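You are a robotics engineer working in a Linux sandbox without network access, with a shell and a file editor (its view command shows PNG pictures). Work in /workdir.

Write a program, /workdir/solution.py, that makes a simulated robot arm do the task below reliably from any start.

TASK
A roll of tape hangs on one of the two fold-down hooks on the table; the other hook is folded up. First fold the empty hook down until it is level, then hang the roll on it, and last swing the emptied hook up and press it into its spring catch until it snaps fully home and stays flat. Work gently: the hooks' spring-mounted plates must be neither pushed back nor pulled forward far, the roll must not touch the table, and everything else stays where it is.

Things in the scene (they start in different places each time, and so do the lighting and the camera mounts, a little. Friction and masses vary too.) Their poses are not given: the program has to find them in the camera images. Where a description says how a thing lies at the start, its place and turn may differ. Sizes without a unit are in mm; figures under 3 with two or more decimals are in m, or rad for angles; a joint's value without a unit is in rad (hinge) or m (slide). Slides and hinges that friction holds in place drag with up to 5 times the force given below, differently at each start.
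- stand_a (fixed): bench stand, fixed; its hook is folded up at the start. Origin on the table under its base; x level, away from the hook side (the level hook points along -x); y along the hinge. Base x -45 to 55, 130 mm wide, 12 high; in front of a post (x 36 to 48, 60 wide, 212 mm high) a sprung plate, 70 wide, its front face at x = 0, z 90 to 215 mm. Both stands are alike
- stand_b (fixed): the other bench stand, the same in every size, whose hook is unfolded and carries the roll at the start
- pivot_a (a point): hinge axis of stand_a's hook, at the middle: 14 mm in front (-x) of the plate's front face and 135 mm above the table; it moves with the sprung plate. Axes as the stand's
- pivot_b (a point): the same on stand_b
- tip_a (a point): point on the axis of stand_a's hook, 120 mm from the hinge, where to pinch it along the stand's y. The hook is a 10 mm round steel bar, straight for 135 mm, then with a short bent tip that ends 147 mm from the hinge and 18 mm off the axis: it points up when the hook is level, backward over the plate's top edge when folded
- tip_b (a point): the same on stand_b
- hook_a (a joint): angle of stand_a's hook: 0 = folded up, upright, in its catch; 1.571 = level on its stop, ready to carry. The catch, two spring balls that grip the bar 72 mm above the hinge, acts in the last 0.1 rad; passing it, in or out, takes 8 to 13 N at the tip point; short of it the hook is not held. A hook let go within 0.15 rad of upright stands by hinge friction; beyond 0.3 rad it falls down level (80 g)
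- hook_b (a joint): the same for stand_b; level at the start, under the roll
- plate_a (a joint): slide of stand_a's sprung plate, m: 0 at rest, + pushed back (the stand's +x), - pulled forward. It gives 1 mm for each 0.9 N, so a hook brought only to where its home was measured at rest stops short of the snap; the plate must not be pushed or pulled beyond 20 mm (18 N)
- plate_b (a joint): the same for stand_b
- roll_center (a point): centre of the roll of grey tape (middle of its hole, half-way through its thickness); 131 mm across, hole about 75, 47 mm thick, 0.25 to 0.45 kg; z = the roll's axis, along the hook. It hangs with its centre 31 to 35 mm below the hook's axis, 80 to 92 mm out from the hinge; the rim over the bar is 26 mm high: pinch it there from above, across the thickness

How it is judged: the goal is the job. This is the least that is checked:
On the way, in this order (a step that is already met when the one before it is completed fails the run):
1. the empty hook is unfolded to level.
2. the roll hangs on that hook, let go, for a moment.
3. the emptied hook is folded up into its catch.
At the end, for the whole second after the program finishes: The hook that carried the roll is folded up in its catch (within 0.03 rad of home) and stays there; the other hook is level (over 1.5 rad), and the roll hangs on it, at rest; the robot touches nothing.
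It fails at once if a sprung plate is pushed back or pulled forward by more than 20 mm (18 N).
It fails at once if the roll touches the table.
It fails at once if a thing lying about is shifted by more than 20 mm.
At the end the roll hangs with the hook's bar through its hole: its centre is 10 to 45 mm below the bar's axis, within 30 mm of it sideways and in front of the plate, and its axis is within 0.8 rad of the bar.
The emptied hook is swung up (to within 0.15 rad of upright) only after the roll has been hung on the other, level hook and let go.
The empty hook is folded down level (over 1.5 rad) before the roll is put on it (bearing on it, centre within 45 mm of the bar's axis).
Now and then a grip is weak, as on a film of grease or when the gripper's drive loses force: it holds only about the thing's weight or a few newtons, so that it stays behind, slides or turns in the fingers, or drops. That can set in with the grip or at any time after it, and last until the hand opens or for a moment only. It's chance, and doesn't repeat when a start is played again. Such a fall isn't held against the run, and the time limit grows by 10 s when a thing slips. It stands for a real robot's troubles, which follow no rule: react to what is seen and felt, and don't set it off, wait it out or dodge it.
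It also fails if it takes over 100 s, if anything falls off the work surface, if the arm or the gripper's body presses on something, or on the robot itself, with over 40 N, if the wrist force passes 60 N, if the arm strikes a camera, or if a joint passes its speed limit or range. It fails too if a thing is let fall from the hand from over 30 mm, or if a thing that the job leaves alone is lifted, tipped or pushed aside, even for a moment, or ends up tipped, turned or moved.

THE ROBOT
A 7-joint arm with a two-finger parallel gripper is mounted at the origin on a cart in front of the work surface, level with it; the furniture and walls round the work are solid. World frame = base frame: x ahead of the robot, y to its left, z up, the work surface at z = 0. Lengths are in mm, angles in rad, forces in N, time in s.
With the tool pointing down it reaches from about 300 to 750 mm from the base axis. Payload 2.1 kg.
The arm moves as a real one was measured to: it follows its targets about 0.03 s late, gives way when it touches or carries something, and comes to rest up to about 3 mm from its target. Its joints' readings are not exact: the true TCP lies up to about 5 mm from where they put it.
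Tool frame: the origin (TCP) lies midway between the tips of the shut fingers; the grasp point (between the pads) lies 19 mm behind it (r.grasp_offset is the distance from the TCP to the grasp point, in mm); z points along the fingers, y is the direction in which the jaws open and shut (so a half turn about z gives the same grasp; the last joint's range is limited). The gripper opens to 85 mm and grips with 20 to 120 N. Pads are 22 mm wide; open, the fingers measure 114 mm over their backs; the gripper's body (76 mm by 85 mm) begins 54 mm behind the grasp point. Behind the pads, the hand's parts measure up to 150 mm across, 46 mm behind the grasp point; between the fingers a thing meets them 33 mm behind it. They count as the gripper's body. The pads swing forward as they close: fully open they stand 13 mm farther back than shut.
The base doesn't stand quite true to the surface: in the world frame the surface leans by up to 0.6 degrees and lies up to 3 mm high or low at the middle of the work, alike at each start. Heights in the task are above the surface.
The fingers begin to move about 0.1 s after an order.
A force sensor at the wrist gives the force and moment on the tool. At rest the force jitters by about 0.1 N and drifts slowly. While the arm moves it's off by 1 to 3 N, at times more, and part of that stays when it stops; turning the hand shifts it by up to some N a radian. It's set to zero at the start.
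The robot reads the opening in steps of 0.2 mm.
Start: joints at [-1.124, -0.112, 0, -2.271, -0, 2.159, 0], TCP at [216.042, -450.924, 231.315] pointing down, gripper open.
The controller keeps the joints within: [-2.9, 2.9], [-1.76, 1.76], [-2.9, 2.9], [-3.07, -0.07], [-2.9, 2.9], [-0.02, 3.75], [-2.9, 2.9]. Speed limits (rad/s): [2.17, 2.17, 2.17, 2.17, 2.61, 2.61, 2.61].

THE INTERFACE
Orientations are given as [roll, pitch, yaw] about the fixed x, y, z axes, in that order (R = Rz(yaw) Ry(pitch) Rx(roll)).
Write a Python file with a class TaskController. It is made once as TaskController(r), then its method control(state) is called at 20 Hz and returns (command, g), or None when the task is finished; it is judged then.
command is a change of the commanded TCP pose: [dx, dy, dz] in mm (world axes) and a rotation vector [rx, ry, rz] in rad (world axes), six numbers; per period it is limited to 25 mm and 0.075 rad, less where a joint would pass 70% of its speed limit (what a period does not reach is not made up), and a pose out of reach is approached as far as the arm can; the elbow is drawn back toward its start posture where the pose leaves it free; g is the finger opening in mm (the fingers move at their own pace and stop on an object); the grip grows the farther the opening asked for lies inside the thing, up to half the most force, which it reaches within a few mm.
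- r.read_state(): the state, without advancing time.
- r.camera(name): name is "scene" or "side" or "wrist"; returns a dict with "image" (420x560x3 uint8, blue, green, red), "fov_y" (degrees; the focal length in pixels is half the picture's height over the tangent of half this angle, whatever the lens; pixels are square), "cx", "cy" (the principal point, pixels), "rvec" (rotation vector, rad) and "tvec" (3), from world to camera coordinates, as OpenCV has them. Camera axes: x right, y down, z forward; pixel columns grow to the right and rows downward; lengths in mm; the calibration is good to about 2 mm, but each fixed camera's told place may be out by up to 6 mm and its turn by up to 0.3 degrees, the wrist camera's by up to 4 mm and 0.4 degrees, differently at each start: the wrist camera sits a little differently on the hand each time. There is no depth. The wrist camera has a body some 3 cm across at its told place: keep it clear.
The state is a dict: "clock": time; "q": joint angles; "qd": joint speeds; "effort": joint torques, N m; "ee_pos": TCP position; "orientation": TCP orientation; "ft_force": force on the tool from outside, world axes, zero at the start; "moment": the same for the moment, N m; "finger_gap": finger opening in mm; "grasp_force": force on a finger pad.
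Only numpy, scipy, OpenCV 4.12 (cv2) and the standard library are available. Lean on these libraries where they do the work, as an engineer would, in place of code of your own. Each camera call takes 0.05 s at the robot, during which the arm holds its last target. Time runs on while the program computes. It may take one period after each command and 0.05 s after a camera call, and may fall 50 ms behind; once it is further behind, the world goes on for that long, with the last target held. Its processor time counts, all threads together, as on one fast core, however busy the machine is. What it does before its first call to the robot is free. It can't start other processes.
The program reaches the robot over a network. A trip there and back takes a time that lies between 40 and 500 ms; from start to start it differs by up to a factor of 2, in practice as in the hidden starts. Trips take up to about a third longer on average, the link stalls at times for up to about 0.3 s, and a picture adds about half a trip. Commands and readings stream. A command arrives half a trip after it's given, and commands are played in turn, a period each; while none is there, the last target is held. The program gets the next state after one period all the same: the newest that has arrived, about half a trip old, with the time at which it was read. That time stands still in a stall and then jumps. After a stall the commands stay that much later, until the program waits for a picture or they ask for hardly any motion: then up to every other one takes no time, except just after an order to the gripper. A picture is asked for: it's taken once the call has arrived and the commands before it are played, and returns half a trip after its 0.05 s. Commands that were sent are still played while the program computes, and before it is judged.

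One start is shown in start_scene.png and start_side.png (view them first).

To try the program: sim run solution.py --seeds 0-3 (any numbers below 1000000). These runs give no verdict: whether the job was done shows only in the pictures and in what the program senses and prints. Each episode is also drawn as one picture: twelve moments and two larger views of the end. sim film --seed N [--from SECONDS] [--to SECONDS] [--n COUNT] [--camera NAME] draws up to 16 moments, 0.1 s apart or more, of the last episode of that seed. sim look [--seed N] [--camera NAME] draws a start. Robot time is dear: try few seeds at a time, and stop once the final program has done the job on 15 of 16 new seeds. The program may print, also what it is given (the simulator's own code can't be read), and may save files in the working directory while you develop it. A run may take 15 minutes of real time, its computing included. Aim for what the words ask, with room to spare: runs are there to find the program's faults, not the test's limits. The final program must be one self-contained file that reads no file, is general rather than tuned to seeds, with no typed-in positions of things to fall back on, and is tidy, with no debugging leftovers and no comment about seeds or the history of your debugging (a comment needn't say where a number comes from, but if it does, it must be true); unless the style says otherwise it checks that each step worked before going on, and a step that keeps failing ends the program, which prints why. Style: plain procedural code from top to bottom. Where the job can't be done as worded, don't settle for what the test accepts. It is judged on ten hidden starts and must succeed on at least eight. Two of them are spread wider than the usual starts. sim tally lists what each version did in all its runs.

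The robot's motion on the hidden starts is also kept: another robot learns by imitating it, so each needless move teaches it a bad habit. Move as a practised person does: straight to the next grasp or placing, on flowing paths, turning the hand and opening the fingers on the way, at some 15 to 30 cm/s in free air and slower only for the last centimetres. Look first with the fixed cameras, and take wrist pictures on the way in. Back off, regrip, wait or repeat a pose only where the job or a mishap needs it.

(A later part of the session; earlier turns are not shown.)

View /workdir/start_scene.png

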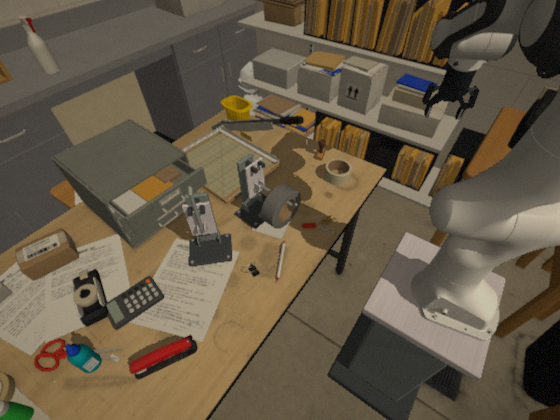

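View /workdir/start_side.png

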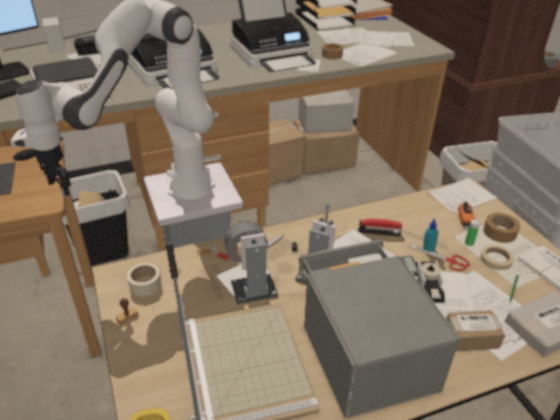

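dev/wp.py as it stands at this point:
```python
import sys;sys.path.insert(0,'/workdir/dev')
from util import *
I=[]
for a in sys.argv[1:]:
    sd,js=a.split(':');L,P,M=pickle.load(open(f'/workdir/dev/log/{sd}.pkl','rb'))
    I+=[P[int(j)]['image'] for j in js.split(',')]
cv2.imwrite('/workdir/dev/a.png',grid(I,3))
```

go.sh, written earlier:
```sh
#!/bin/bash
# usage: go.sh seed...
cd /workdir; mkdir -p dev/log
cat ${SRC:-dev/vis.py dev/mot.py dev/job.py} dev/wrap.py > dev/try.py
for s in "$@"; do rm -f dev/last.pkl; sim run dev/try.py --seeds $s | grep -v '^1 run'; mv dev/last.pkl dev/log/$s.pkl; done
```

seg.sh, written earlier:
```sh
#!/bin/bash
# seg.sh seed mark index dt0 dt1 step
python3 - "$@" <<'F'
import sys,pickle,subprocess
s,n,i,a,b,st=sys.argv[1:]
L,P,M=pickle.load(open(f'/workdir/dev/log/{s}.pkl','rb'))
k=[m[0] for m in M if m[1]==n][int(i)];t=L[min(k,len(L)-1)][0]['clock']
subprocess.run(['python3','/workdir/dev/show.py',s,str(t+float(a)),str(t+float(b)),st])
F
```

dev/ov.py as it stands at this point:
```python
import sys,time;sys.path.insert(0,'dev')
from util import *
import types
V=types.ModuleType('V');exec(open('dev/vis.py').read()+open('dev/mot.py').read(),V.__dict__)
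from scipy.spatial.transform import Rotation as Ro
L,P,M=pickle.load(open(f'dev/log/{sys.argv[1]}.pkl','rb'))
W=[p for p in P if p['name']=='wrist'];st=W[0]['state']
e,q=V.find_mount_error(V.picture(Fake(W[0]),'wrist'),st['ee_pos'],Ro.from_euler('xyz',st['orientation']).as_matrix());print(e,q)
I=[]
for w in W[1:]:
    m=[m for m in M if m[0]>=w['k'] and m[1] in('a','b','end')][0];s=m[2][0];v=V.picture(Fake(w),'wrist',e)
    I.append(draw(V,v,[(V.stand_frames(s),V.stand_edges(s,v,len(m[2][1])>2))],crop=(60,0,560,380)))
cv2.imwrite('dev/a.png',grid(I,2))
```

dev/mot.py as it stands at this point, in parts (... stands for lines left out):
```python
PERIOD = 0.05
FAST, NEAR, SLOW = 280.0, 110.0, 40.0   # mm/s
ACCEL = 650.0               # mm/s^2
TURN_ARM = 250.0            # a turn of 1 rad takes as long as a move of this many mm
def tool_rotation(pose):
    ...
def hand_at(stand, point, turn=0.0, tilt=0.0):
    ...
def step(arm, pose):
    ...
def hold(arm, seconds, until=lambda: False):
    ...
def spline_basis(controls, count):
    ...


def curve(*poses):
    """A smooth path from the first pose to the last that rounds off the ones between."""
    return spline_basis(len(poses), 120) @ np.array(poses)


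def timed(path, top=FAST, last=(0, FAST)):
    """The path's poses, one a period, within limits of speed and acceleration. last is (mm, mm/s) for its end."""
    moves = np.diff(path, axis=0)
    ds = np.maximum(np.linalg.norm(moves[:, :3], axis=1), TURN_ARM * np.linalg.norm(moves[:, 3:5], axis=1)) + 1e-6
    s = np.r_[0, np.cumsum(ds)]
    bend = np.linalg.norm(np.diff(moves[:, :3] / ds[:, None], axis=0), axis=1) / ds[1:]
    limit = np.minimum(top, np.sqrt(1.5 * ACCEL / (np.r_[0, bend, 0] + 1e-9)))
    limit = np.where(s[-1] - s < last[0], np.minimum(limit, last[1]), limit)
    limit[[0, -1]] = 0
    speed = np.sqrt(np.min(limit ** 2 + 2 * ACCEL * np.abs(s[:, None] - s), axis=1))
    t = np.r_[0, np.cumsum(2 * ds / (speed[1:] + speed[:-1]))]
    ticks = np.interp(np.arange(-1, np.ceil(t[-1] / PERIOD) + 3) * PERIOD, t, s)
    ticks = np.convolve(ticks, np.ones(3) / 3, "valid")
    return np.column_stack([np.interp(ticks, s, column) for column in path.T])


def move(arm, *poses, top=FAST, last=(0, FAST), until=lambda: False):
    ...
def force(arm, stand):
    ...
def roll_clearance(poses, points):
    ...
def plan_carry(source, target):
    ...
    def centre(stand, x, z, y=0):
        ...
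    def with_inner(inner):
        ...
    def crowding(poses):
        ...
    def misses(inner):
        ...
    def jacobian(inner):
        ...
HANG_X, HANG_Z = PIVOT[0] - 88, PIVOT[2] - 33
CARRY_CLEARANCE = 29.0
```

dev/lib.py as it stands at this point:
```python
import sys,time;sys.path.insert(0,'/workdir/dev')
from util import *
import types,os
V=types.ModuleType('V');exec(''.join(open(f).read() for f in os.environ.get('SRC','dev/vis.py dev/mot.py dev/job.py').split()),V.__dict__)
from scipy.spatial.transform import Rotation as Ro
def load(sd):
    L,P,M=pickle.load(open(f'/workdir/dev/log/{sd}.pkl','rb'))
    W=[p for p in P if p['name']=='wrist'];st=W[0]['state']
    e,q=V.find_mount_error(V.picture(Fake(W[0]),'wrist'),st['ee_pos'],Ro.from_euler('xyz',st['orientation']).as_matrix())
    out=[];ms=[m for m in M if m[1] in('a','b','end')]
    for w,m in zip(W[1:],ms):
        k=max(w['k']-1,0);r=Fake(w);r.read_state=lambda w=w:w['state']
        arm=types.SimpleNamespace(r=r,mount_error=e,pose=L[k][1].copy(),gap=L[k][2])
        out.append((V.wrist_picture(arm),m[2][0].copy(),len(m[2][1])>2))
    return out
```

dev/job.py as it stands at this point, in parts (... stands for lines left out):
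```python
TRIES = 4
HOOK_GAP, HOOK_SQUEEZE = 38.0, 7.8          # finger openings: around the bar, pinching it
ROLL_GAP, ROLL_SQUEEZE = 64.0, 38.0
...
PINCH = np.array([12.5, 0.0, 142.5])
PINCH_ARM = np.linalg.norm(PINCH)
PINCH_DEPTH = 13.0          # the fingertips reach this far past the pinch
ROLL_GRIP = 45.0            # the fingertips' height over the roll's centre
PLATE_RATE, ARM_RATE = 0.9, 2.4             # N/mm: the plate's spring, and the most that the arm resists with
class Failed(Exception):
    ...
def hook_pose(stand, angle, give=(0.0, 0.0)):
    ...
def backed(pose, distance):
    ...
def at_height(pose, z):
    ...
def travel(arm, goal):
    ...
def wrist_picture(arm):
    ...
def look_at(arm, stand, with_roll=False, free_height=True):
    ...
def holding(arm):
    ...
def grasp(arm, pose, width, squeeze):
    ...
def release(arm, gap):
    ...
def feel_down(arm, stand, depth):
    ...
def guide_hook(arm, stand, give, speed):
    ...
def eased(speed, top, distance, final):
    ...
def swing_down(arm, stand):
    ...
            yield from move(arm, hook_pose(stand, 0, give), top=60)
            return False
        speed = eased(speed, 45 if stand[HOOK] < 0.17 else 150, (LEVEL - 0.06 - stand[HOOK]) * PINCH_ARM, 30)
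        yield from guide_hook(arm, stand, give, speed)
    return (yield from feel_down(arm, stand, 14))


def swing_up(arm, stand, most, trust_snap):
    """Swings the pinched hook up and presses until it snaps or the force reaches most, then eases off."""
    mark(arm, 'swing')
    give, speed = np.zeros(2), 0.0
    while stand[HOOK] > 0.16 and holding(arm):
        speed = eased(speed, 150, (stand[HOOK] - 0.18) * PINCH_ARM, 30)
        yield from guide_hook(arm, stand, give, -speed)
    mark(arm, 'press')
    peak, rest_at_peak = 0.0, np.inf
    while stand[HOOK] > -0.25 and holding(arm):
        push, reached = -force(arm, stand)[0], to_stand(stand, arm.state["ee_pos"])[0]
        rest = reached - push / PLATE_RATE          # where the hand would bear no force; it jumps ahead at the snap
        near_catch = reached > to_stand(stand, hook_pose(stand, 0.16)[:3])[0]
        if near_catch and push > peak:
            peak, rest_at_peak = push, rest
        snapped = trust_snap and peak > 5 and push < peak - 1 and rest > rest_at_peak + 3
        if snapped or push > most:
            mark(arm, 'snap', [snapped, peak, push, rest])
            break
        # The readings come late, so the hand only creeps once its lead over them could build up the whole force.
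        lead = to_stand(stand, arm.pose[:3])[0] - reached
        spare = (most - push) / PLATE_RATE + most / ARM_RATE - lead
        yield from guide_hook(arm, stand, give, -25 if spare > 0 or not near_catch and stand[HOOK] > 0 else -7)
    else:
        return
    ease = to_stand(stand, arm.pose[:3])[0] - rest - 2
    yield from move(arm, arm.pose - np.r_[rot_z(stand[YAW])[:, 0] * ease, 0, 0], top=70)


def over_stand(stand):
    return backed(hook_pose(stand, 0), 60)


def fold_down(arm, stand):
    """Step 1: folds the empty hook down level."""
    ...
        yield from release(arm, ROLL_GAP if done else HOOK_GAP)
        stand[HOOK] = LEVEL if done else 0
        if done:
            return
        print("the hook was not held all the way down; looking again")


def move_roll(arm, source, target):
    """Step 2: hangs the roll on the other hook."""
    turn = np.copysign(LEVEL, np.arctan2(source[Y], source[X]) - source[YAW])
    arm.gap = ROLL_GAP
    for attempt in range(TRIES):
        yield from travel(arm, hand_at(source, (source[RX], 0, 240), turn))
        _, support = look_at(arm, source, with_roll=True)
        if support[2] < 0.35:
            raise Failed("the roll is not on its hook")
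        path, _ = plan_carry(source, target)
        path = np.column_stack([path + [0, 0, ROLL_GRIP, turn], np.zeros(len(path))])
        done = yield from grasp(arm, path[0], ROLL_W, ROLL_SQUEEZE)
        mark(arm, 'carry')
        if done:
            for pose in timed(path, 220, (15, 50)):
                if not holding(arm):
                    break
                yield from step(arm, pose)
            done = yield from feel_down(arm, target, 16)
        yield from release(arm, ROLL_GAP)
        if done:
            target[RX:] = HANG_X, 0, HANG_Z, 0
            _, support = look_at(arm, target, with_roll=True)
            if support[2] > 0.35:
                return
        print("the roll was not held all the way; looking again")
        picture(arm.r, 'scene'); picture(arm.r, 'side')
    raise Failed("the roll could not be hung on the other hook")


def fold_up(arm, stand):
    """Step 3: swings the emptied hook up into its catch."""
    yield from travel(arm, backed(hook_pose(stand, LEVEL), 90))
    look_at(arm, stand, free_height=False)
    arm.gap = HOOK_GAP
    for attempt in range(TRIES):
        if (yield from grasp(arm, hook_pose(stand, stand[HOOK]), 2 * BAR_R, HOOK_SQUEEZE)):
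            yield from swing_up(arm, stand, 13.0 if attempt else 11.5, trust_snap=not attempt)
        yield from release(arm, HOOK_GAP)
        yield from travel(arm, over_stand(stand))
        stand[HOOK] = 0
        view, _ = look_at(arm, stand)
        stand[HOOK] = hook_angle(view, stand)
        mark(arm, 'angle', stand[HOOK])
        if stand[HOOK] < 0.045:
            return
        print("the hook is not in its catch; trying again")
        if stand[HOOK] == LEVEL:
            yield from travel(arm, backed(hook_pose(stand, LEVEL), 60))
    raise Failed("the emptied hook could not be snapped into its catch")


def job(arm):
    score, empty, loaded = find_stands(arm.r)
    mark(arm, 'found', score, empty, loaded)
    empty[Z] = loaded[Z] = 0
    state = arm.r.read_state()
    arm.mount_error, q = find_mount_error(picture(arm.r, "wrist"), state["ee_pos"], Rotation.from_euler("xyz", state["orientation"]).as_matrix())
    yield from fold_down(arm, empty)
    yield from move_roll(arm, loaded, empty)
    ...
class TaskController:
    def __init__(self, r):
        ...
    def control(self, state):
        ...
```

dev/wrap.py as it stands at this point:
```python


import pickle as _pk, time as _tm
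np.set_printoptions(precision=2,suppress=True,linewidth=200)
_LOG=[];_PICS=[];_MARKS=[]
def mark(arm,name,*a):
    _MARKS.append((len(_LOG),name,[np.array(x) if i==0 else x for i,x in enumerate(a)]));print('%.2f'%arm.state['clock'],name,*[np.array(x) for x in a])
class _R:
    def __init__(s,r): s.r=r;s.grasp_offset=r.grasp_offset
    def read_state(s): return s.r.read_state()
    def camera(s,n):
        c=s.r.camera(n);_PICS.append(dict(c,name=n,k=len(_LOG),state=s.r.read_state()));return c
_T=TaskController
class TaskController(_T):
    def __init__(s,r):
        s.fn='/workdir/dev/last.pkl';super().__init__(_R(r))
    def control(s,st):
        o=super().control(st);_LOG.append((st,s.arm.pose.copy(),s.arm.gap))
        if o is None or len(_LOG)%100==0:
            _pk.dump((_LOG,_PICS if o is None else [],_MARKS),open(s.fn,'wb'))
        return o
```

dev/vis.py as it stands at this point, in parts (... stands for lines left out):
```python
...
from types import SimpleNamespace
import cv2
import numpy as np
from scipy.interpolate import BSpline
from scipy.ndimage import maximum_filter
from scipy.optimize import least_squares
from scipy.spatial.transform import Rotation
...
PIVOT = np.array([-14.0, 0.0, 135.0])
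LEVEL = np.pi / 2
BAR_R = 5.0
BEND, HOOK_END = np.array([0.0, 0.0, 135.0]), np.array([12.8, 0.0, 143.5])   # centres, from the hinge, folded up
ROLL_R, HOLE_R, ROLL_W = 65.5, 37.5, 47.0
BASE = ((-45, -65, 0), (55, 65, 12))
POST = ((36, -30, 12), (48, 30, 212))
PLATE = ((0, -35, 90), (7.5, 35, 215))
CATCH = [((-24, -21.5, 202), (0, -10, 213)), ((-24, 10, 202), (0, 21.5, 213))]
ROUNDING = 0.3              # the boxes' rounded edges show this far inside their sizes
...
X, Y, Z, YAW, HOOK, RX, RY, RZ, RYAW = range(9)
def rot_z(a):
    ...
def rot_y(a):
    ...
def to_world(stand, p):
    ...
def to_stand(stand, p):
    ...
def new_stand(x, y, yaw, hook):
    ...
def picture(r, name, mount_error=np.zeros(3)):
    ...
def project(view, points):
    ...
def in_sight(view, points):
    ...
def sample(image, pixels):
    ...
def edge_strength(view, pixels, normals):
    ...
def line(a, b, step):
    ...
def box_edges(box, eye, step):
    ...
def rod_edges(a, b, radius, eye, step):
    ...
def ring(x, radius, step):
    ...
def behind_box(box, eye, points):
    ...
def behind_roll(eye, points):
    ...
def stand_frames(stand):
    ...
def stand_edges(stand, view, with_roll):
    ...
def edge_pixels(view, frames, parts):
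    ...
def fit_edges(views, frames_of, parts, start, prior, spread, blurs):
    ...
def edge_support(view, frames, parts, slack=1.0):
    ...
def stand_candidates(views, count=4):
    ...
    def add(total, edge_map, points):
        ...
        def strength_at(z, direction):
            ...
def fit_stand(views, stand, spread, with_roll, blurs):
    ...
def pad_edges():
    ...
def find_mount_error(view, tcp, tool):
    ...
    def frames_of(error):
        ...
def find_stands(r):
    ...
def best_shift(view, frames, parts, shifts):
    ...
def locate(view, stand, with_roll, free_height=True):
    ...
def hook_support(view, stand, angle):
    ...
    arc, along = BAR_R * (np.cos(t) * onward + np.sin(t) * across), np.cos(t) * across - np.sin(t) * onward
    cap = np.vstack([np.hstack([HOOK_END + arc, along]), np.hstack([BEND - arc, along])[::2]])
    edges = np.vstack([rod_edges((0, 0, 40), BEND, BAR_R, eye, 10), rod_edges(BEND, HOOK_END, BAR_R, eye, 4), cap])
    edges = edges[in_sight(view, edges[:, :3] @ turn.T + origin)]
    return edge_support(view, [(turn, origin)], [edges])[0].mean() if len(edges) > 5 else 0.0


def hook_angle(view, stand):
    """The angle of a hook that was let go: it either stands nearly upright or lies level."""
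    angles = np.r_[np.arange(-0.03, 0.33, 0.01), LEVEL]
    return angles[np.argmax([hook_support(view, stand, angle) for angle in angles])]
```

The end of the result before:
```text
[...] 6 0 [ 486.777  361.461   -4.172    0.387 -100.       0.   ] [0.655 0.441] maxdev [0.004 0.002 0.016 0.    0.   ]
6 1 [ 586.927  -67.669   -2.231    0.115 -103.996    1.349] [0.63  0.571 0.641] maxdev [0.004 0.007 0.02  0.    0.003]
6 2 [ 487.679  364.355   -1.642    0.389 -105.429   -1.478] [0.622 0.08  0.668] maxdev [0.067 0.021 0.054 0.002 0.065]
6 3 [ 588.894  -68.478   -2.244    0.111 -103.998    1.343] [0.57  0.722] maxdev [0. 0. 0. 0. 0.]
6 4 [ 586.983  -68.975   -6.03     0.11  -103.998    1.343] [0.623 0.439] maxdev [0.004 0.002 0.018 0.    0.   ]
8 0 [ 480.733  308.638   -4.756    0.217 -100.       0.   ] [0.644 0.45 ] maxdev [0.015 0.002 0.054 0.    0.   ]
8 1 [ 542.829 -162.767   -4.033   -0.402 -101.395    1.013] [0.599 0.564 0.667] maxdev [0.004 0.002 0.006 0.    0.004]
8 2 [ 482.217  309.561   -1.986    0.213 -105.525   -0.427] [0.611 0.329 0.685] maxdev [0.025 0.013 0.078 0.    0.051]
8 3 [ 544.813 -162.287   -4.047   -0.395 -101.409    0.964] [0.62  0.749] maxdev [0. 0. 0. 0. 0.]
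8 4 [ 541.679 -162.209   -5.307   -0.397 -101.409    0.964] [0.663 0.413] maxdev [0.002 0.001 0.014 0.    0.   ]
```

```bash
cd /workdir; dev/go.sh 7 9 10 11 12 13 | grep -v -E ' (close|pull|open|carry|swing|press)$| found | a \[|printed'
```

```text
seed 7: ran (25.5 s, 0.83 s of it while the program computed)
  peaks (forces smoothed over 0.04 s; joint_speed as a share of its limit): {'wrist_N': 8.04, 'joint_speed': 0.54}
    3.55 angle 0.010000000000000009
    22.48 snap [  1.     8.16   6.91 -11.3 ]
    24.10 angle 0.010000000000000009
    done
seed 7 drawn, picture: /workdir/pics/film_31_7.png
seed 9: ran (26.42 s, 0.84 s of it while the program computed)
  peaks (forces smoothed over 0.04 s; joint_speed as a share of its limit): {'wrist_N': 10.42, 'joint_speed': 0.56}
    4.34 angle 6.938893903907228e-18
    23.45 snap [ 1.   10.36  7.01 -5.58]
    25.02 angle 6.938893903907228e-18
    done
seed 9 drawn, picture: /workdir/pics/film_32_9.png
seed 10: ran (30.16 s, 0.92 s of it while the program computed)
  peaks (forces smoothed over 0.04 s; joint_speed as a share of its limit): {'wrist_N': 8.9, 'joint_speed': 0.63}
    5.73 angle 6.938893903907228e-18
    26.93 snap [ 1.    8.02  6.58 -9.34]
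    28.74 angle 6.938893903907228e-18
    done
seed 10 drawn, picture: /workdir/pics/film_33_10.png
seed 11: ran (26.78 s, 0.81 s of it while the program computed)
  peaks (forces smoothed over 0.04 s; joint_speed as a share of its limit): {'wrist_N': 8.02, 'joint_speed': 0.69}
    5.17 angle 6.938893903907228e-18
    23.71 snap [ 1.    7.28  5.02 -8.19]
    25.37 angle 6.938893903907228e-18
    done
seed 11 drawn, picture: /workdir/pics/film_34_11.png
seed 12: ran (26.63 s, 0.93 s of it while the program computed)
  peaks (forces smoothed over 0.04 s; joint_speed as a share of its limit): {'wrist_N': 9.25, 'joint_speed': 0.63}
    3.83 angle 0.010000000000000009
    23.61 snap [ 1.    6.83  5.73 -9.5 ]
    25.20 angle 6.938893903907228e-18
    done
seed 12 drawn, picture: /workdir/pics/film_35_12.png
seed 13: ran (27.43 s, 0.71 s of it while the program computed)
  peaks (forces smoothed over 0.04 s; joint_speed as a share of its limit): {'wrist_N': 8.95, 'joint_speed': 0.7}
    4.08 angle 6.938893903907228e-18
    24.29 snap [ 1.    8.91  5.15 -4.87]
    26.02 angle 6.938893903907228e-18
    done
seed 13 drawn, picture: /workdir/pics/film_36_13.png
```

```bash
cd /workdir; cat > dev/scan.py <<'E'
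import sys,pickle,numpy as np
np.set_printoptions(precision=1,suppress=True,linewidth=200)
for sd in sys.argv[1:]:
    L,P,M=pickle.load(open(f'/workdir/dev/log/{sd}.pkl','rb'));o=''
    ks=[(m[0],m[1]) for m in M if m[1] in('pull','carry','swing','open')]
    for (k,n),(k2,n2) in zip(ks,ks[1:]):
        if n=='open':continue
        g=np.array([[l[0]['grasp_force'],l[0]['finger_gap']] for l in L[k+2:k2+3]]);o+=' | %s F %.0f-%.0f gap %.1f-%.1f'%(n,g[:,0].min(),g[:,0].max(),g[:,1].min(),g[:,1].max())
    E=[]
    for m in M:
        if m[1]=='close':
            st,p,g=L[m[0]+7];E.append(np.r_[np.linalg.norm(st['ee_pos']-p[:3]),1000*((st['orientation'][2]-p[3]+np.pi)%(2*np.pi)-np.pi)])
    print(sd,o,np.ravel(E))
E
python3 dev/scan.py 2 3 4 5 6 7 8 9 10 11 12 13
```

View /workdir/pics/film_35_12.png

```text
2  | pull F 30-37 gap 8.5-8.5 | carry F 63-64 gap 45.7-45.7 | swing F 32-34 gap 8.5-8.5 | swing F 35-36 gap 8.5-8.5 | swing F 35-35 gap 8.5-8.5 | swing F 36-36 gap 8.5-8.5 [ 1.5 -0.6  1.5 -0.1  0.7  1.5  0.7  1.8  0.8  1.7  0.8  1.5]
3  | pull F 29-38 gap 8.5-8.5 | carry F 64-65 gap 45.7-45.7 [ 1.4 -0.5  1.2  1. ]
4  | pull F 28-39 gap 8.5-8.5 | carry F 64-65 gap 45.7-45.7 | swing F 33-34 gap 8.5-8.5 [ 1.4 -0.8  1.4  0.   0.9 -0.1]
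5  | pull F 29-38 gap 8.5-8.5 | carry F 63-64 gap 45.7-45.7 [ 1.3 -0.6  1.7 -0.4]
6  | pull F 29-39 gap 8.5-8.5 | carry F 63-64 gap 45.5-45.5 | swing F 30-32 gap 8.5-8.5 [ 1.7 -0.6  1.  -0.3  0.9 -0.1]
7  | pull F 29-38 gap 8.5-8.5 | carry F 64-65 gap 45.7-45.7 | swing F 30-33 gap 8.5-8.5 [ 0.7 -0.7  1.5 -0.8  1.1  1.5]
8  | pull F 29-38 gap 8.5-8.5 | carry F 64-64 gap 45.5-45.5 | swing F 32-34 gap 8.5-8.5 [ 1.7 -0.6  1.2 -0.1  1.2 -0.3]
9  | pull F 30-37 gap 8.5-8.5 | carry F 63-64 gap 45.5-45.5 | swing F 29-31 gap 8.5-8.5 [ 1.4 -0.6  1.   2.2  1.4 -0. ]
10  | pull F 28-37 gap 8.5-8.5 | carry F 63-65 gap 45.5-45.5 | swing F 30-32 gap 8.5-8.5 [ 1.3 -0.6  1.  -0.3  0.9 -0.1]
11  | pull F 28-36 gap 8.5-8.5 | carry F 64-65 gap 45.5-45.5 | swing F 32-34 gap 8.5-8.5 [ 1.5 -0.7  1.7 -0.1  0.6  1.6]
12  | pull F 29-37 gap 8.5-8.5 | carry F 63-65 gap 45.7-45.7 | swing F 32-33 gap 8.5-8.5 [ 1.3 -0.5  1.5  1.9  1.   1.6]
13  | pull F 31-37 gap 8.5-8.5 | carry F 64-65 gap 45.5-45.5 | swing F 31-33 gap 8.5-8.5 [ 1.4 -0.6  1.5 -0.9  1.4  3.2]
```

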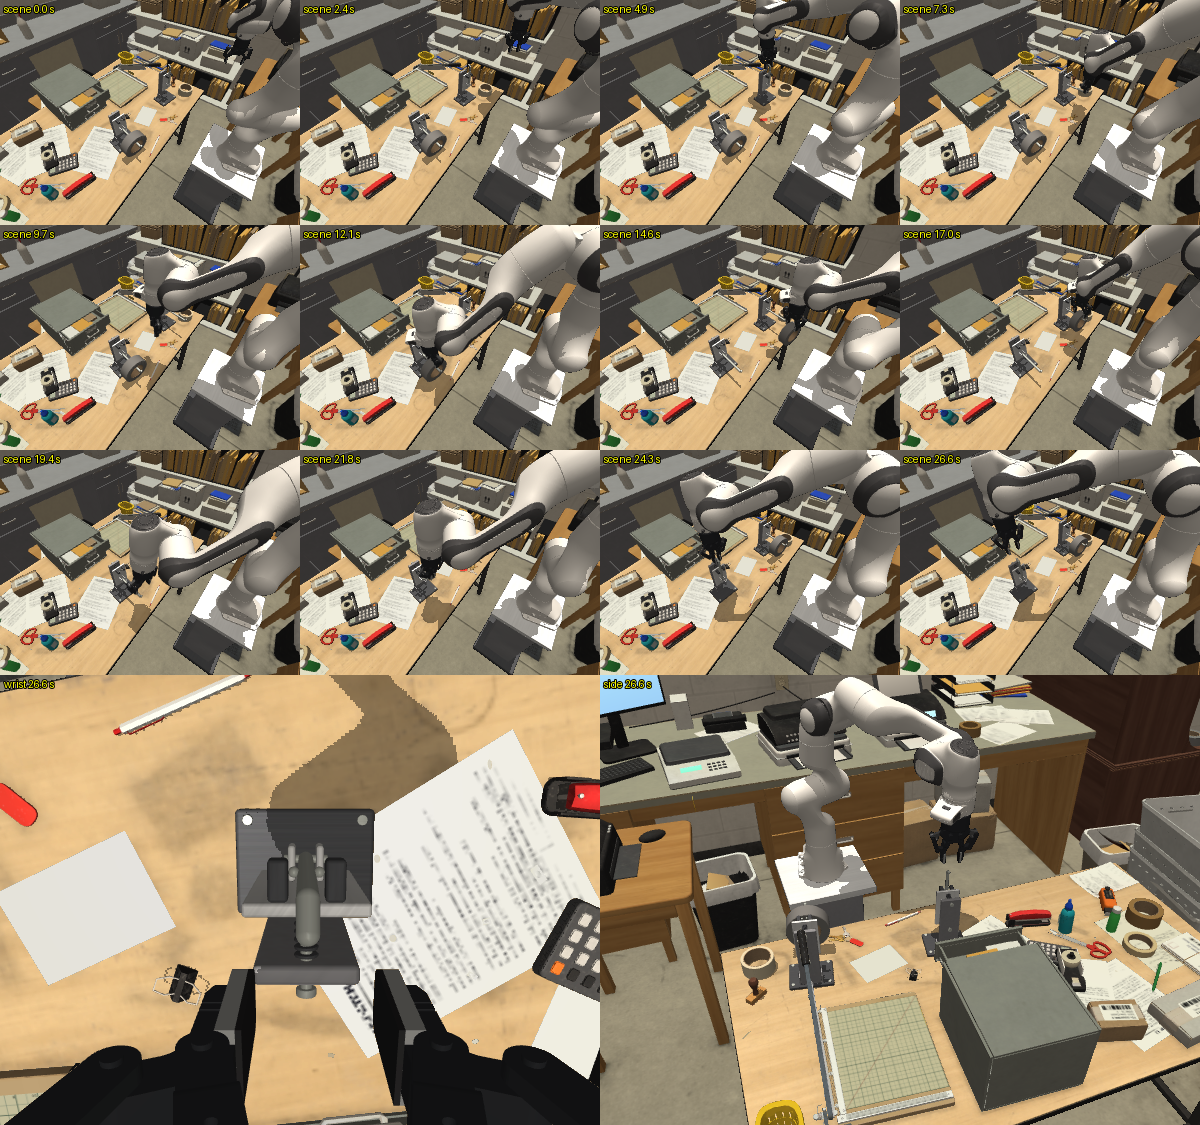

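```bash
cd /workdir; python3 - <<'E'
s=open('dev/mot.py').read()
s=s.replace('''    ds = np.maximum(np.linalg.norm(moves[:, :3], axis=1), TURN_ARM * np.linalg.norm(moves[:, 3:5], axis=1)) + 1e-6
''','''    wrist_turn = moves[:, 3] - np.diff(np.arctan2(path[:, 1], path[:, 0]))
    ds = np.max([np.linalg.norm(moves[:, :3], axis=1), TURN_ARM * np.linalg.norm(moves[:, 3:], axis=1),
                 0.75 * TURN_ARM * np.abs(wrist_turn)], axis=0) + 1e-6
''')
open('dev/mot.py','w').write(s)
s=open('dev/job.py').read()
a=s.index("def move_roll");b=s.index("def fold_up")
s=s[:a]+'''def look_for_roll(arm, stand, turn):
    """Looks down on a level hook. Returns whether the roll hangs on it."""
    yield from travel(arm, hand_at(stand, (stand[RX], 0, 240), turn))
    before = stand[RX:].copy()
    if look_at(arm, stand, with_roll=True)[1][2] > ROLL_SEEN:
        return True
    stand[RX:] = before
    return False


def carry(arm, path, target):
    """Grips the roll, takes it along the path and sets it on the hook. Returns whether it got there in the fingers."""
    if not (yield from grasp(arm, path[0], ROLL_W, ROLL_SQUEEZE)):
        return False
    mark(arm, 'carry')
    for pose in timed(path, 220, (15, 50)):
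        if not holding(arm):
            return False
        yield from step(arm, pose)
    return (yield from feel_down(arm, target, 16))


def move_roll(arm, source, target):
    """Step 2: hangs the roll on the other hook."""
    turn = np.copysign(LEVEL, np.arctan2(source[Y], source[X]) - source[YAW])
    arm.gap = ROLL_GAP
    if not (yield from look_for_roll(arm, source, turn)):
        raise Failed("the roll is not on its hook")
    for attempt in range(TRIES):
        path, _ = plan_carry(source, target)
        done = yield from carry(arm, np.column_stack([path + [0, 0, ROLL_GRIP, turn], np.zeros(len(path))]), target)
        yield from release(arm, ROLL_GAP)
        if done and look_at(arm, target, with_roll=True)[1][2] > ROLL_SEEN:
            return
        print("the roll was not held all the way; looking for it")
        for stand in sorted([source, target], key=lambda s: np.linalg.norm(to_world(s, (HANG_X, 0, 0))[:2] - arm.pose[:2])):
            if (yield from look_for_roll(arm, stand, turn)):
                break
        else:
            picture(arm.r, 'scene'); picture(arm.r, 'side')
            raise Failed("the roll fell, and hangs on neither hook")
        if stand is target:
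            return
    raise Failed("the roll could not be hung on the other hook")


'''+s[b:]
s=s.replace("TRIES = 4\n","TRIES = 4\nROLL_SEEN = 0.35\n")
open('dev/job.py','w').write(s)
s=open('dev/wrap.py').read()
s=s.replace('''        if o is None or len''','''        if o is not None:
            for f in FAULTS:   # (mark, nth, delay s, width, kind)
                ks=[m[0] for m in _MARKS if m[1]==f[0]]
                if len(ks)>f[1] and len(_LOG)>=ks[f[1]]+f[2]*20 and not any(m[1]=='open' and m[0]>=ks[f[1]] for m in _MARKS):
                    n=len(_LOG)-ks[f[1]]-f[2]*20
                    if n<1: print('FAULT',f,st['clock'])
                    o=(o[0],f[3])
                    if f[4] and n>2: s.fake=True
            if s.arm.gap in (HOOK_GAP,ROLL_GAP) and _MARKS and _MARKS[-1][1]=='open': s.fake=False
        if o is None or len''').replace("        o=super().control(st);","        if getattr(s,'fake',0) and st['grasp_force']<1: st=dict(st,finger_gap=s.arm.gap+.1)\n        o=super().control(st);")
open('dev/wrap.py','w').write(s)
E
sed -i 's#dev/wrap.py > dev/try.py#dev/wrap.py > dev/try.py; echo "FAULTS=[$F]" >> dev/try.py#' dev/go.sh
FL=' (close|pull|open|carry|swing|press)$| found |printed'
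F="('pull',0,0.2,16,1),('pull',1,1.2,16,1),('carry',0,0.0,53,1),('swing',0,1.0,16,1),('press',1,0.3,16,1)" dev/go.sh 14 | grep -v -E "$FL"
F="('carry',0,1.4,53,1)" dev/go.sh 15 | grep -v -E "$FL"
```

```text
seed 14: ran (42.07 s, 1.24 s of it while the program computed)
  peaks (forces smoothed over 0.04 s; joint_speed as a share of its limit): {'wrist_N': 8.75, 'joint_speed': 0.74}
    4.05 a [ 545.12   -7.78   -4.51    0.47    0.   -100.      0.    102.      0.  ] [0.61 0.43]
    4.05 angle 0.010000000000000009
    FAULT ('pull', 0, 0.2, 16, 1) 5.5583
    the hook was not held all the way down; looking again
    6.91 a [ 545.47   -7.83   -4.64    0.47    0.   -100.      0.    102.      0.  ] [0.61 0.47]
    6.91 angle 0.010000000000000009
    FAULT ('pull', 1, 1.2, 16, 1) 9.4417
    the hook was not held all the way down; looking again
    11.37 a [ 545.46   -7.72   -5.33    0.47    0.   -100.      0.    102.      0.  ] [0.62 0.23]
    11.37 angle 1.5707963267948966
    13.54 a [ 525.56  370.47   -1.13    0.47    1.57 -101.28    0.35  102.     -0.  ] [0.59 0.59 0.58]
    the roll was not held all the way; looking for it
    16.69 a [ 525.41  370.37   -1.04    0.47    1.57 -101.5     0.51  102.      0.  ] [0.58 0.58 0.57]
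    22.91 a [ 548.69   -6.39   -2.95    0.47    1.57 -107.55    0.67  102.      0.  ] [0.58 0.54 0.57]
    25.38 a [ 526.39  371.16   -1.04    0.47    1.57 -101.5     0.51  102.      0.  ] [0.52 0.51]
    FAULT ('swing', 0, 1.0, 16, 1) 27.8333
    29.53 a [ 524.    368.47   -2.95    0.47    0.   -101.5     0.51  102.      0.  ] [0.62 0.14]
    29.53 angle 0.29000000000000004
    the hook is not in its catch; trying again
    33.24 a [ 524.01  368.61   -3.06    0.47    0.   -101.5     0.51  102.      0.  ] [0.62 0.15]
    33.24 angle 0.30000000000000004
    the hook is not in its catch; trying again
    36.92 a [ 524.09  368.64   -3.14    0.47    0.   -101.5     0.51  102.      0.  ] [0.62 0.15]
    36.92 angle 0.30000000000000004
    the hook is not in its catch; trying again
    40.66 a [ 523.85  368.54   -2.57    0.47    0.   -101.5     0.51  102.      0.  ] [0.61 0.14]
    40.66 angle 0.30000000000000004
    the hook is not in its catch; trying again
    stopped: the emptied hook could not be snapped into its catch
seed 14 drawn, picture: /workdir/pics/film_37_14.png
seed 15: ran (30.27 s, 0.99 s of it while the program computed)
  peaks (forces smoothed over 0.04 s; joint_speed as a share of its limit): {'wrist_N': 9.74, 'joint_speed': 0.74}
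    5.08 a [ 623.03  261.09   -3.53   -0.16    0.   -100.      0.    102.      0.  ] [0.66 0.46]
    5.08 angle 0.010000000000000009
    11.98 a [605.21  28.2   -3.19  -0.04   1.57 -98.54   1.36 102.    -0.01] [0.63 0.6  0.66]
    the roll was not held all the way; looking for it
    15.29 a [605.3   28.23  -2.91  -0.04   1.57 -98.8    1.49 102.    -0.03] [0.63 0.6  0.62]
    20.32 a [ 624.07  264.53   -0.63   -0.17    1.57 -104.29   -4.05  102.     -0.02] [0.62 0.22 0.67]
    22.48 a [608.39  26.61  -2.91  -0.04   1.57 -98.8    1.49 102.    -0.03] [0.58 0.72]
    27.18 snap [  1.     9.65   7.51 -11.19]
    28.85 a [604.21  25.63  -7.34  -0.03   0.   -98.8    1.49 102.    -0.03] [0.62 0.45]
    28.85 angle 0.010000000000000009
    done
seed 15 drawn, picture: /workdir/pics/film_38_15.png
```

```bash
cd /workdir; python3 dev/wp.py 14:5,10,11 15:4,5,6; dev/seg.sh 15 close 1 0.2 2.2 1; python3 - <<'E'
import pickle,numpy as np
for s in (14,15):
    L,P,M=pickle.load(open(f'/workdir/dev/log/{s}.pkl','rb'));Q=np.array([l[0]['qd'] for l in L]);Q=abs(Q)/np.array([2.17]*4+[2.61]*3);print(Q.max(0).round(2),[L[i][0]['clock'] for i in Q.argmax(0)])
    k=Q[:,6].argmax();print([(round(L[i][0]['clock'],2),round(Q[i,6],2)) for i in range(k-10,k+8)])
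E
```

View /workdir/dev/a.png

```text
13.33 cmd [ -98.5    1.4  147.0] ee [ -99.2    2.7  144.1] F [  -0.2   -0.6    0.3] M [  -1.0   -1.0    0.2] g 38 59.4 0
13.36 cmd [ -98.5    1.4  147.0] ee [ -99.2    2.6  144.1] F [  -0.3   -0.6    0.2] M [  -0.9   -0.8    0.2] g 38 55.7 0
13.43 cmd [ -98.5    1.4  147.0] ee [ -98.8    2.7  144.3] F [  -3.9   -0.3    3.3] M [  -0.6   11.1   -0.7] g 38 46.2 40
-- carry
13.47 cmd [ -98.6    1.3  147.8] ee [ -98.5    2.8  144.8] F [   0.5   -0.3   -1.4] M [  -0.9   -3.4    0.1] g 38 45.7 63
13.53 cmd [ -98.6    1.2  149.4] ee [ -98.7    2.9  144.6] F [  -0.7   -0.3    1.2] M [  -1.6    0.1    0.1] g 38 45.7 63
13.58 cmd [ -98.7    1.1  151.8] ee [ -98.7    2.8  144.6] F [  -0.4   -0.2    1.5] M [  -0.7   -0.8    0.2] g 38 45.7 63
13.62 cmd [ -98.9    1.0  155.4] ee [ -98.7    2.8  144.6] F [  -0.0   -0.1    0.6] M [  -0.2   -1.2    0.1] g 38 45.7 63
13.68 cmd [ -99.6    0.7  160.5] ee [ -98.7    2.9  144.7] F [  -0.6   -0.3   -2.0] M [  -1.1   -0.5    0.1] g 38 46.4 32
13.73 cmd [-101.3    0.3  167.4] ee [ -98.6    2.9  145.0] F [  -0.3   -0.2   -2.3] M [  -1.2   -1.1    0.1] g 38 46.6 15
13.78 cmd [-104.5   -0.1  174.4] ee [ -98.5    2.9  146.3] F [  -0.2   -0.5   -2.5] M [  -1.2   -1.1    0.2] g 38 46.6 14
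13.82 cmd [-109.7   -0.5  180.3] ee [ -98.5    2.9  149.4] F [   0.6   -0.6   -2.1] M [  -1.1   -1.3    0.2] g 38 46.6 12
13.88 cmd [-116.9   -1.0  184.5] ee [ -98.8    2.9  155.8] F [   0.4   -0.3   -2.3] M [  -1.0   -3.0    0.2] g 38 46.6 10
13.93 cmd [-126.0   -1.3  187.0] ee [ -99.7    2.7  163.4] F [   1.9    0.6   -0.9] M [  -1.2   -5.9    0.2] g 38 46.6 6
13.98 cmd [-136.4   -1.5  188.3] ee [-102.0    2.2  172.3] F [   2.0    0.1    0.4] M [  -1.3   -5.0    0.0] g 38 42.2 0
-- open
14.03 cmd [-136.4   -1.5  188.3] ee [-107.5    1.6  180.2] F [   1.3    0.3    1.4] M [  -1.2   -2.9    0.0] g 64 38.1 0
14.07 cmd [-136.4   -1.5  188.3] ee [-114.2    1.2  184.9] F [   1.3   -0.1    2.6] M [  -1.2   -2.6    0.2] g 64 38.1 0
14.13 cmd [-136.4   -1.5  188.3] ee [-125.6    0.9  188.2] F [   1.0    0.0    1.0] M [  -1.4   -2.0    0.1] g 64 38.1 0
14.18 cmd [-136.4   -1.5  188.3] ee [-136.2    0.7  188.4] F [  -3.1   -1.2    0.3] M [  -1.3    3.2    0.2] g 64 38.1 0
14.22 cmd [-136.4   -1.5  188.7] ee [-141.6    0.8  188.0] F [  -4.5   -0.5    0.5] M [  -1.2    4.2    0.4] g 64 38.1 0
14.27 cmd [-136.4   -1.5  189.7] ee [-142.5    1.0  187.7] F [  -3.1   -0.1    0.6] M [  -0.6    2.4    0.2] g 64 40.4 0
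14.32 cmd [-136.3   -1.5  192.2] ee [-140.5    0.8  187.1] F [  -0.5   -0.6    0.7] M [  -0.9   -0.3    0.2] g 64 47.6 0
14.38 cmd [-136.2   -1.5  196.2] ee [-137.7    0.2  185.7] F [   0.7   -0.4    0.2] M [  -1.3   -1.3    0.0] g 64 57.3 0
14.43 cmd [-135.7   -1.5  201.8] ee [-136.4   -0.1  185.1] F [   0.6   -0.0   -0.1] M [  -1.5   -1.5   -0.1] g 64 63.3 0
14.48 cmd [-134.8   -1.4  209.1] ee [-135.8    0.0  185.6] F [  -0.1   -0.3   -0.5] M [  -1.3   -1.1    0.2] g 64 64.0 0
14.53 cmd [-132.8   -1.3  217.7] ee [-135.5    0.3  187.7] F [  -0.6   -0.4   -0.7] M [  -1.1   -1.0    0.1] g 64 64.0 0
14.58 cmd [-129.3   -1.2  226.5] ee [-135.4    0.6  191.6] F [  -0.8   -0.3   -1.4] M [  -1.1   -0.7    0.1] g 64 64.0 0
14.63 cmd [-124.3   -1.0  234.1] ee [-135.1    0.7  197.8] F [  -0.7   -0.4   -1.6] M [  -1.2   -0.4    0.2] g 64 64.0 0
14.67 cmd [-118.1   -0.8  239.3] ee [-134.5    0.8  203.1] F [  -0.4   -0.1   -0.3] M [  -1.1   -0.3    0.2] g 64 64.0 0
14.73 cmd [-111.7   -0.5  241.9] ee [-132.1    0.9  215.8] F [  -0.9   -1.5   -0.3] M [  -1.1    0.1    0.2] g 64 64.0 0
14.78 cmd [-106.1   -0.3  242.4] ee [-129.6    1.0  224.3] F [  -1.4   -1.1    0.1] M [  -1.1    0.4    0.1] g 64 64.0 0
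14.83 cmd [-102.0   -0.1  241.7] ee [-124.4    1.0  235.1] F [  -0.8   -0.1    2.4] M [  -0.9    0.1    0.1] g 64 64.0 0
14.88 cmd [ -99.7   -0.0  240.7] ee [-118.8    0.9  241.7] F [  -1.6   -0.8    3.7] M [  -0.8   -0.1    0.2] g 64 64.0 0
14.91 cmd [ -98.8   -0.0  240.2] ee [-115.6    0.8  243.6] F [  -0.7   -0.8    3.1] M [  -1.0   -0.5    0.4] g 64 64.0 0
14.98 cmd [ -98.5   -0.0  240.0] ee [-106.3    0.8  243.2] F [   1.5   -0.6    2.0] M [  -0.9   -2.5    0.1] g 64 64.0 0
15.03 cmd [ -98.5   -0.0  240.0] ee [-101.9    0.9  239.5] F [   1.2   -0.2    0.4] M [  -1.1   -2.2    0.1] g 64 64.0 0
-- a
15.07 cmd [ -98.6   -0.1  239.4] ee [ -99.7    0.9  236.1] F [   1.8   -0.9   -0.6] M [  -1.0   -2.2    0.0] g 64 64.0 0
[0.23 0.51 0.24 0.74 0.14 0.5  0.6 ] [20.7917, 29.1917, 24.8583, 29.1333, 26.0833, 36.4917, 24.8083]
[(24.31, np.float64(0.5)), (24.35, np.float64(0.51)), (24.41, np.float64(0.52)), (24.45, np.float64(0.52)), (24.51, np.float64(0.53)), (24.56, np.float64(0.54)), (24.6, np.float64(0.55)), (24.66, np.float64(0.57)), (24.7, np.float64(0.58)), (24.75, np.float64(0.59)), (24.81, np.float64(0.6)), (24.86, np.float64(0.57)), (24.91, np.float64(0.52)), (24.95, np.float64(0.48)), (25.01, np.float64(0.41)), (25.04, np.float64(0.35)), (25.11, np.float64(0.26)), (25.16, np.float64(0.18))]
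[0.24 0.34 0.17 0.37 0.28 0.24 0.74] [4.5417, 4.5, 10.5333, 4.5, 10.2417, 23.025, 10.2917]
[(9.78, np.float64(0.0)), (9.84, np.float64(0.01)), (9.88, np.float64(0.05)), (9.94, np.float64(0.1)), (9.99, np.float64(0.16)), (10.03, np.float64(0.23)), (10.08, np.float64(0.35)), (10.12, np.float64(0.47)), (10.18, np.float64(0.63)), (10.24, np.float64(0.73)), (10.29, np.float64(0.74)), (10.34, np.float64(0.72)), (10.39, np.float64(0.71)), (10.44, np.float64(0.69)), (10.48, np.float64(0.69)), (10.53, np.float64(0.68)), (10.59, np.float64(0.66)), (10.64, np.float64(0.65))]
```

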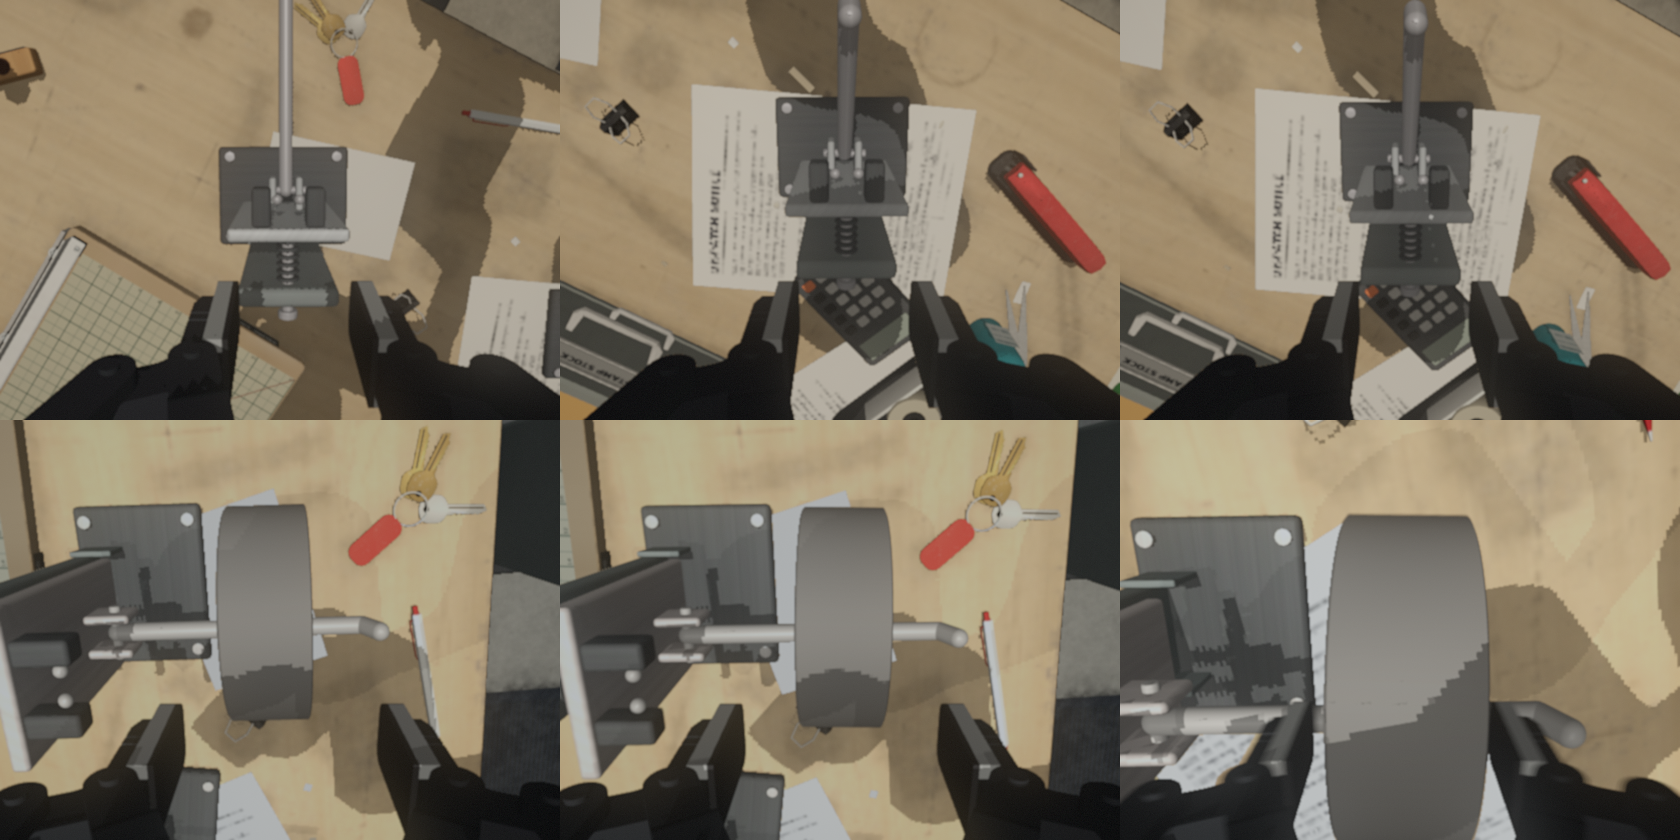

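```bash
cd /workdir; python3 - <<'E'
import pickle,numpy as np
from scipy.optimize import least_squares
X=[]
for s in (2,4,5,14,15):
    L,P,M=pickle.load(open(f'/workdir/dev/log/{s}.pkl','rb'))
    for st,p,g in L:
        if abs(st['qd']).max()<.02: X.append(np.r_[p,st['q'][3]])
X=np.array(X)
def el(P,a):
    lean=P[:,4]*np.cos(P[:,3]-np.arctan2(P[:,1],P[:,0]))
    d2=(np.hypot(P[:,0],P[:,1])-a[0]-a[1]*lean)**2+(P[:,2]+a[2])**2
    return np.arccos(np.clip((327**2+393**2-d2)/(2*327*393),-1,1))
r=least_squares(lambda a:el(X,a)-(X[:,5]+np.pi+.467),[88,280,-50]);print(r.x,abs(r.fun).max())
s=open('dev/mot.py').read()
s=s.replace('''0.75 * TURN_ARM * np.abs(wrist_turn)], axis=0)''','''0.9 * TURN_ARM * np.abs(wrist_turn), 0.9 * TURN_ARM * np.abs(np.diff(elbow_angle(path)))], axis=0)''')
s=s.replace('''def timed(''','''def elbow_angle(path):
    """About how far the elbow is opened at each pose."""
    upper_arm, forearm = 327, 393
    lean = path[:, 4] * np.cos(path[:, 3] - np.arctan2(path[:, 1], path[:, 0]))
    span = np.hypot(np.hypot(path[:, 0], path[:, 1]) - 88 - 280 * lean, path[:, 2] - 50)
    return np.arccos(np.clip((upper_arm ** 2 + forearm ** 2 - span ** 2) / (2 * upper_arm * forearm), -1, 1))


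def timed(''')
open('dev/mot.py','w').write(s)

s=open('dev/vis.py').read()
s=s[:s.index("def hook_angle")]+'''def hook_angle(view, stand, most):
    """The angle, up to most, at which a wrist picture shows the stand's hook."""
    angles = np.arange(-0.02, most + 0.02, 0.01)
    return np.clip(angles[np.argmax([hook_support(view, stand, angle) for angle in angles])], 0, LEVEL)
'''
open('dev/vis.py','w').write(s)

s=open('dev/job.py').read()
a=s.index("def over_stand");b=s.index("def look_for_roll")
s=s[:a]+'''def quarter_turn(stand):
    """The turn that sets the jaws along the hook, taken the way that leaves the last joint nearer its middle."""
    return np.copysign(LEVEL, np.arctan2(stand[Y], stand[X]) - stand[YAW])


def find_hook(arm, stand):
    """After a mishap: looks at the hook from the side, as friction may have held it anywhere on its way."""
    yield from travel(arm, hand_at(stand, (-70, 0, 325), quarter_turn(stand)))
    view, _ = look_at(arm, stand)
    stand[HOOK] = hook_angle(view, stand, LEVEL)
    mark(arm, 'side', stand[HOOK], hook_support(view, stand, stand[HOOK]))


def fold_down(arm, stand):
    """Step 1: folds the empty hook down level."""
    arm.gap = HOOK_GAP
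    for _ in range(TRIES):
        yield from travel(arm, backed(hook_pose(stand, stand[HOOK]), 60))
        look_at(arm, stand, free_height=stand[HOOK] == 0)
        done = yield from grasp(arm, hook_pose(stand, stand[HOOK]), 2 * BAR_R, HOOK_SQUEEZE)
        done = done and (yield from swing_down(arm, stand))
        yield from release(arm, ROLL_GAP if done else HOOK_GAP)
        if not done:
            print("the hook was not held all the way down; looking for it")
            yield from find_hook(arm, stand)
        if done or stand[HOOK] > LEVEL - 0.035:
            stand[HOOK] = LEVEL
            return
    raise Failed("the empty hook could not be folded down")


'''+s[b:]
a=s.index("def fold_up");b=s.index("def job")
s=s[:a]+'''def fold_up(arm, stand):
    """Step 3: swings the emptied hook up into its catch."""
    for attempt in range(TRIES):
        yield from travel(arm, backed(hook_pose(stand, stand[HOOK]), 90 if stand[HOOK] > 1 else 60))
        look_at(arm, stand, free_height=False)
        arm.gap = HOOK_GAP
        pressed = yield from grasp(arm, hook_pose(stand, stand[HOOK]), 2 * BAR_R, HOOK_SQUEEZE)
        pressed = pressed and (yield from swing_up(arm, stand, 13.0 if attempt else 11.5))
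        yield from release(arm, HOOK_GAP)
        stand[HOOK] = np.clip(stand[HOOK], 0, LEVEL)
        if pressed:
            stand[HOOK] = 0
            yield from move(arm, backed(hook_pose(stand, 0), 60))
            view, _ = look_at(arm, stand)
            mark(arm, 'angle', hook_angle(view, stand, 0.3), hook_support(view, stand, 0))
            if hook_angle(view, stand, 0.3) < HOME:
                return
        print("the hook is not seen in its catch; looking for it")
        yield from find_hook(arm, stand)
        if stand[HOOK] < HOME:
            return
    raise Failed("the emptied hook could not be snapped into its catch")


'''+s[b:]
s=s.replace("ROLL_SEEN = 0.35\n","ROLL_SEEN = 0.35\nHOME = 0.035\n")
s=s.replace("stand, most, trust_snap)","stand, most)").replace("trust_snap and ","")
s=s.replace('''    else:
        return
    ease''','''    else:
        return False
    ease''').replace('''0, 0], top=70)
''','''0, 0], top=70)
    return True
''')
s=s.replace("turn = np.copysign(LEVEL, np.arctan2(source[Y], source[X]) - source[YAW])","turn = quarter_turn(source)")
s=s.replace("def carry(arm, path, target)","def carry(arm, path, source, target)").replace("np.zeros(len(path))]), target)","np.zeros(len(path))]), source, target)")
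s=s.replace('''        if not holding(arm):
            return False
        yield from step(arm, pose)
''','''        if not holding(arm):
            return False
        x, y, _ = to_stand(source, arm.pose[:3])
        if arm.state["grasp_force"] < 35 and x > -122 and abs(y) < 25:
            yield from feel_down(arm, source, arm.pose[2] - path[0, 2] + 3)      # a weak grip: set it back while that is possible
            return False
        yield from step(arm, pose)
''')
open('dev/job.py','w').write(s)
E
FL=' (close|pull|open|carry|swing|press)$| found |printed'
F="('pull',0,0.2,16,1),('pull',1,1.2,16,1),('carry',0,0.1,46.7,0),('swing',0,1.0,16,1),('press',1,0.3,16,1)" dev/go.sh 14 | grep -v -E "$FL"
F="('carry',0,1.4,53,1)" dev/go.sh 15 | grep -v -E "$FL"
```

```text
[ 91.84549221 319.26554795 -41.81941591] 0.18663231366136857
seed 14: ran (48.59 s, 1.14 s of it while the program computed)
  peaks (forces smoothed over 0.04 s; joint_speed as a share of its limit): {'wrist_N': 9.11, 'joint_speed': 0.51}
    3.90 a [ 545.13   -7.77   -4.5     0.47    0.   -100.      0.    102.      0.  ] [0.61 0.43]
    FAULT ('pull', 0, 0.2, 16, 1) 5.3417
    the hook was not held all the way down; looking for it
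    7.97 a [ 545.27   -6.09   -3.7     0.47    0.1  -100.      0.    102.      0.  ] [0.55 0.12]
    7.97 side 0.0 0.3574383
    10.21 a [ 545.5    -7.78   -5.39    0.47    0.   -100.      0.    102.      0.  ] [0.62 0.4 ]
    FAULT ('pull', 1, 1.2, 16, 1) 12.7083
    the hook was not held all the way down; looking for it
    15.46 a [ 545.3    -6.02   -3.66    0.47    0.94 -100.      0.    102.      0.  ] [0.56 0.11]
    15.46 side 1.5707963267948966 0.4352346
    19.25 a [ 525.53  370.53   -1.13    0.47    1.57 -101.3     0.38  102.     -0.  ] [0.59 0.59 0.57]
    FAULT ('carry', 0, 0.1, 46.7, 0) 20.9167
    25.55 a [ 548.68   -6.43   -2.69    0.47    1.57 -106.79    0.26  102.      0.01] [0.59 0.58 0.57]
    28.29 a [ 526.61  371.22   -1.13    0.47    1.57 -101.3     0.38  102.     -0.  ] [0.52 0.51]
    FAULT ('swing', 0, 1.0, 16, 1) 30.6917
    the hook is not seen in its catch; looking for it
    33.38 a [ 525.1   370.48   -4.35    0.47    0.49 -101.3     0.38  102.     -0.  ] [0.56 0.16]
    33.38 side 0.69 0.38863406
    35.74 a [ 527.85  370.99   -4.35    0.46    0.69 -101.3     0.38  102.     -0.  ] [0.58 0.23]
    FAULT ('press', 1, 0.3, 16, 1) 38.1333
    the hook is not seen in its catch; looking for it
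    40.77 a [ 524.85  370.36   -3.57    0.47    0.07 -101.3     0.38  102.     -0.  ] [0.53 0.1 ]
    40.77 side 0.11 0.45134354
    43.02 a [ 524.8   369.05   -3.57    0.47    0.11 -101.3     0.38  102.     -0.  ] [0.63 0.42]
    45.52 snap [ 1.    9.38  6.62 -6.  ]
    47.16 a [ 523.94  368.62   -2.84    0.47    0.   -101.3     0.38  102.     -0.  ] [0.63 0.43]
    47.16 angle 0.0 0.49062315
    done
seed 14 drawn, picture: /workdir/pics/film_39_14.png
seed 15: ran (20.29 s, 0.81 s of it while the program computed)
  peaks (forces smoothed over 0.04 s; joint_speed as a share of its limit): {'wrist_N': 8.9, 'joint_speed': 0.73}
    5.03 a [ 623.05  261.12   -3.57   -0.16    0.   -100.      0.    102.      0.  ] [0.66 0.47]
    12.07 a [605.12  28.3   -3.3   -0.04   1.57 -98.47   1.28 102.    -0.01] [0.63 0.62 0.64]
    FAULT ('carry', 0, 1.4, 53, 1) 14.9667
    the roll was not held all the way; looking for it
    16.82 a [624.04 264.74  -2.05  -0.16   1.57 -72.9    2.41 102.    -0.01] [0.61 0.58 0.06]
    18.52 a [605.42  28.48  -4.06  -0.04   1.57 -84.84   4.37 102.    -0.03] [0.59 0.61 0.19]
    stopped: the roll fell, and hangs on neither hook
seed 15 drawn, picture: /workdir/pics/film_40_15.png
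```

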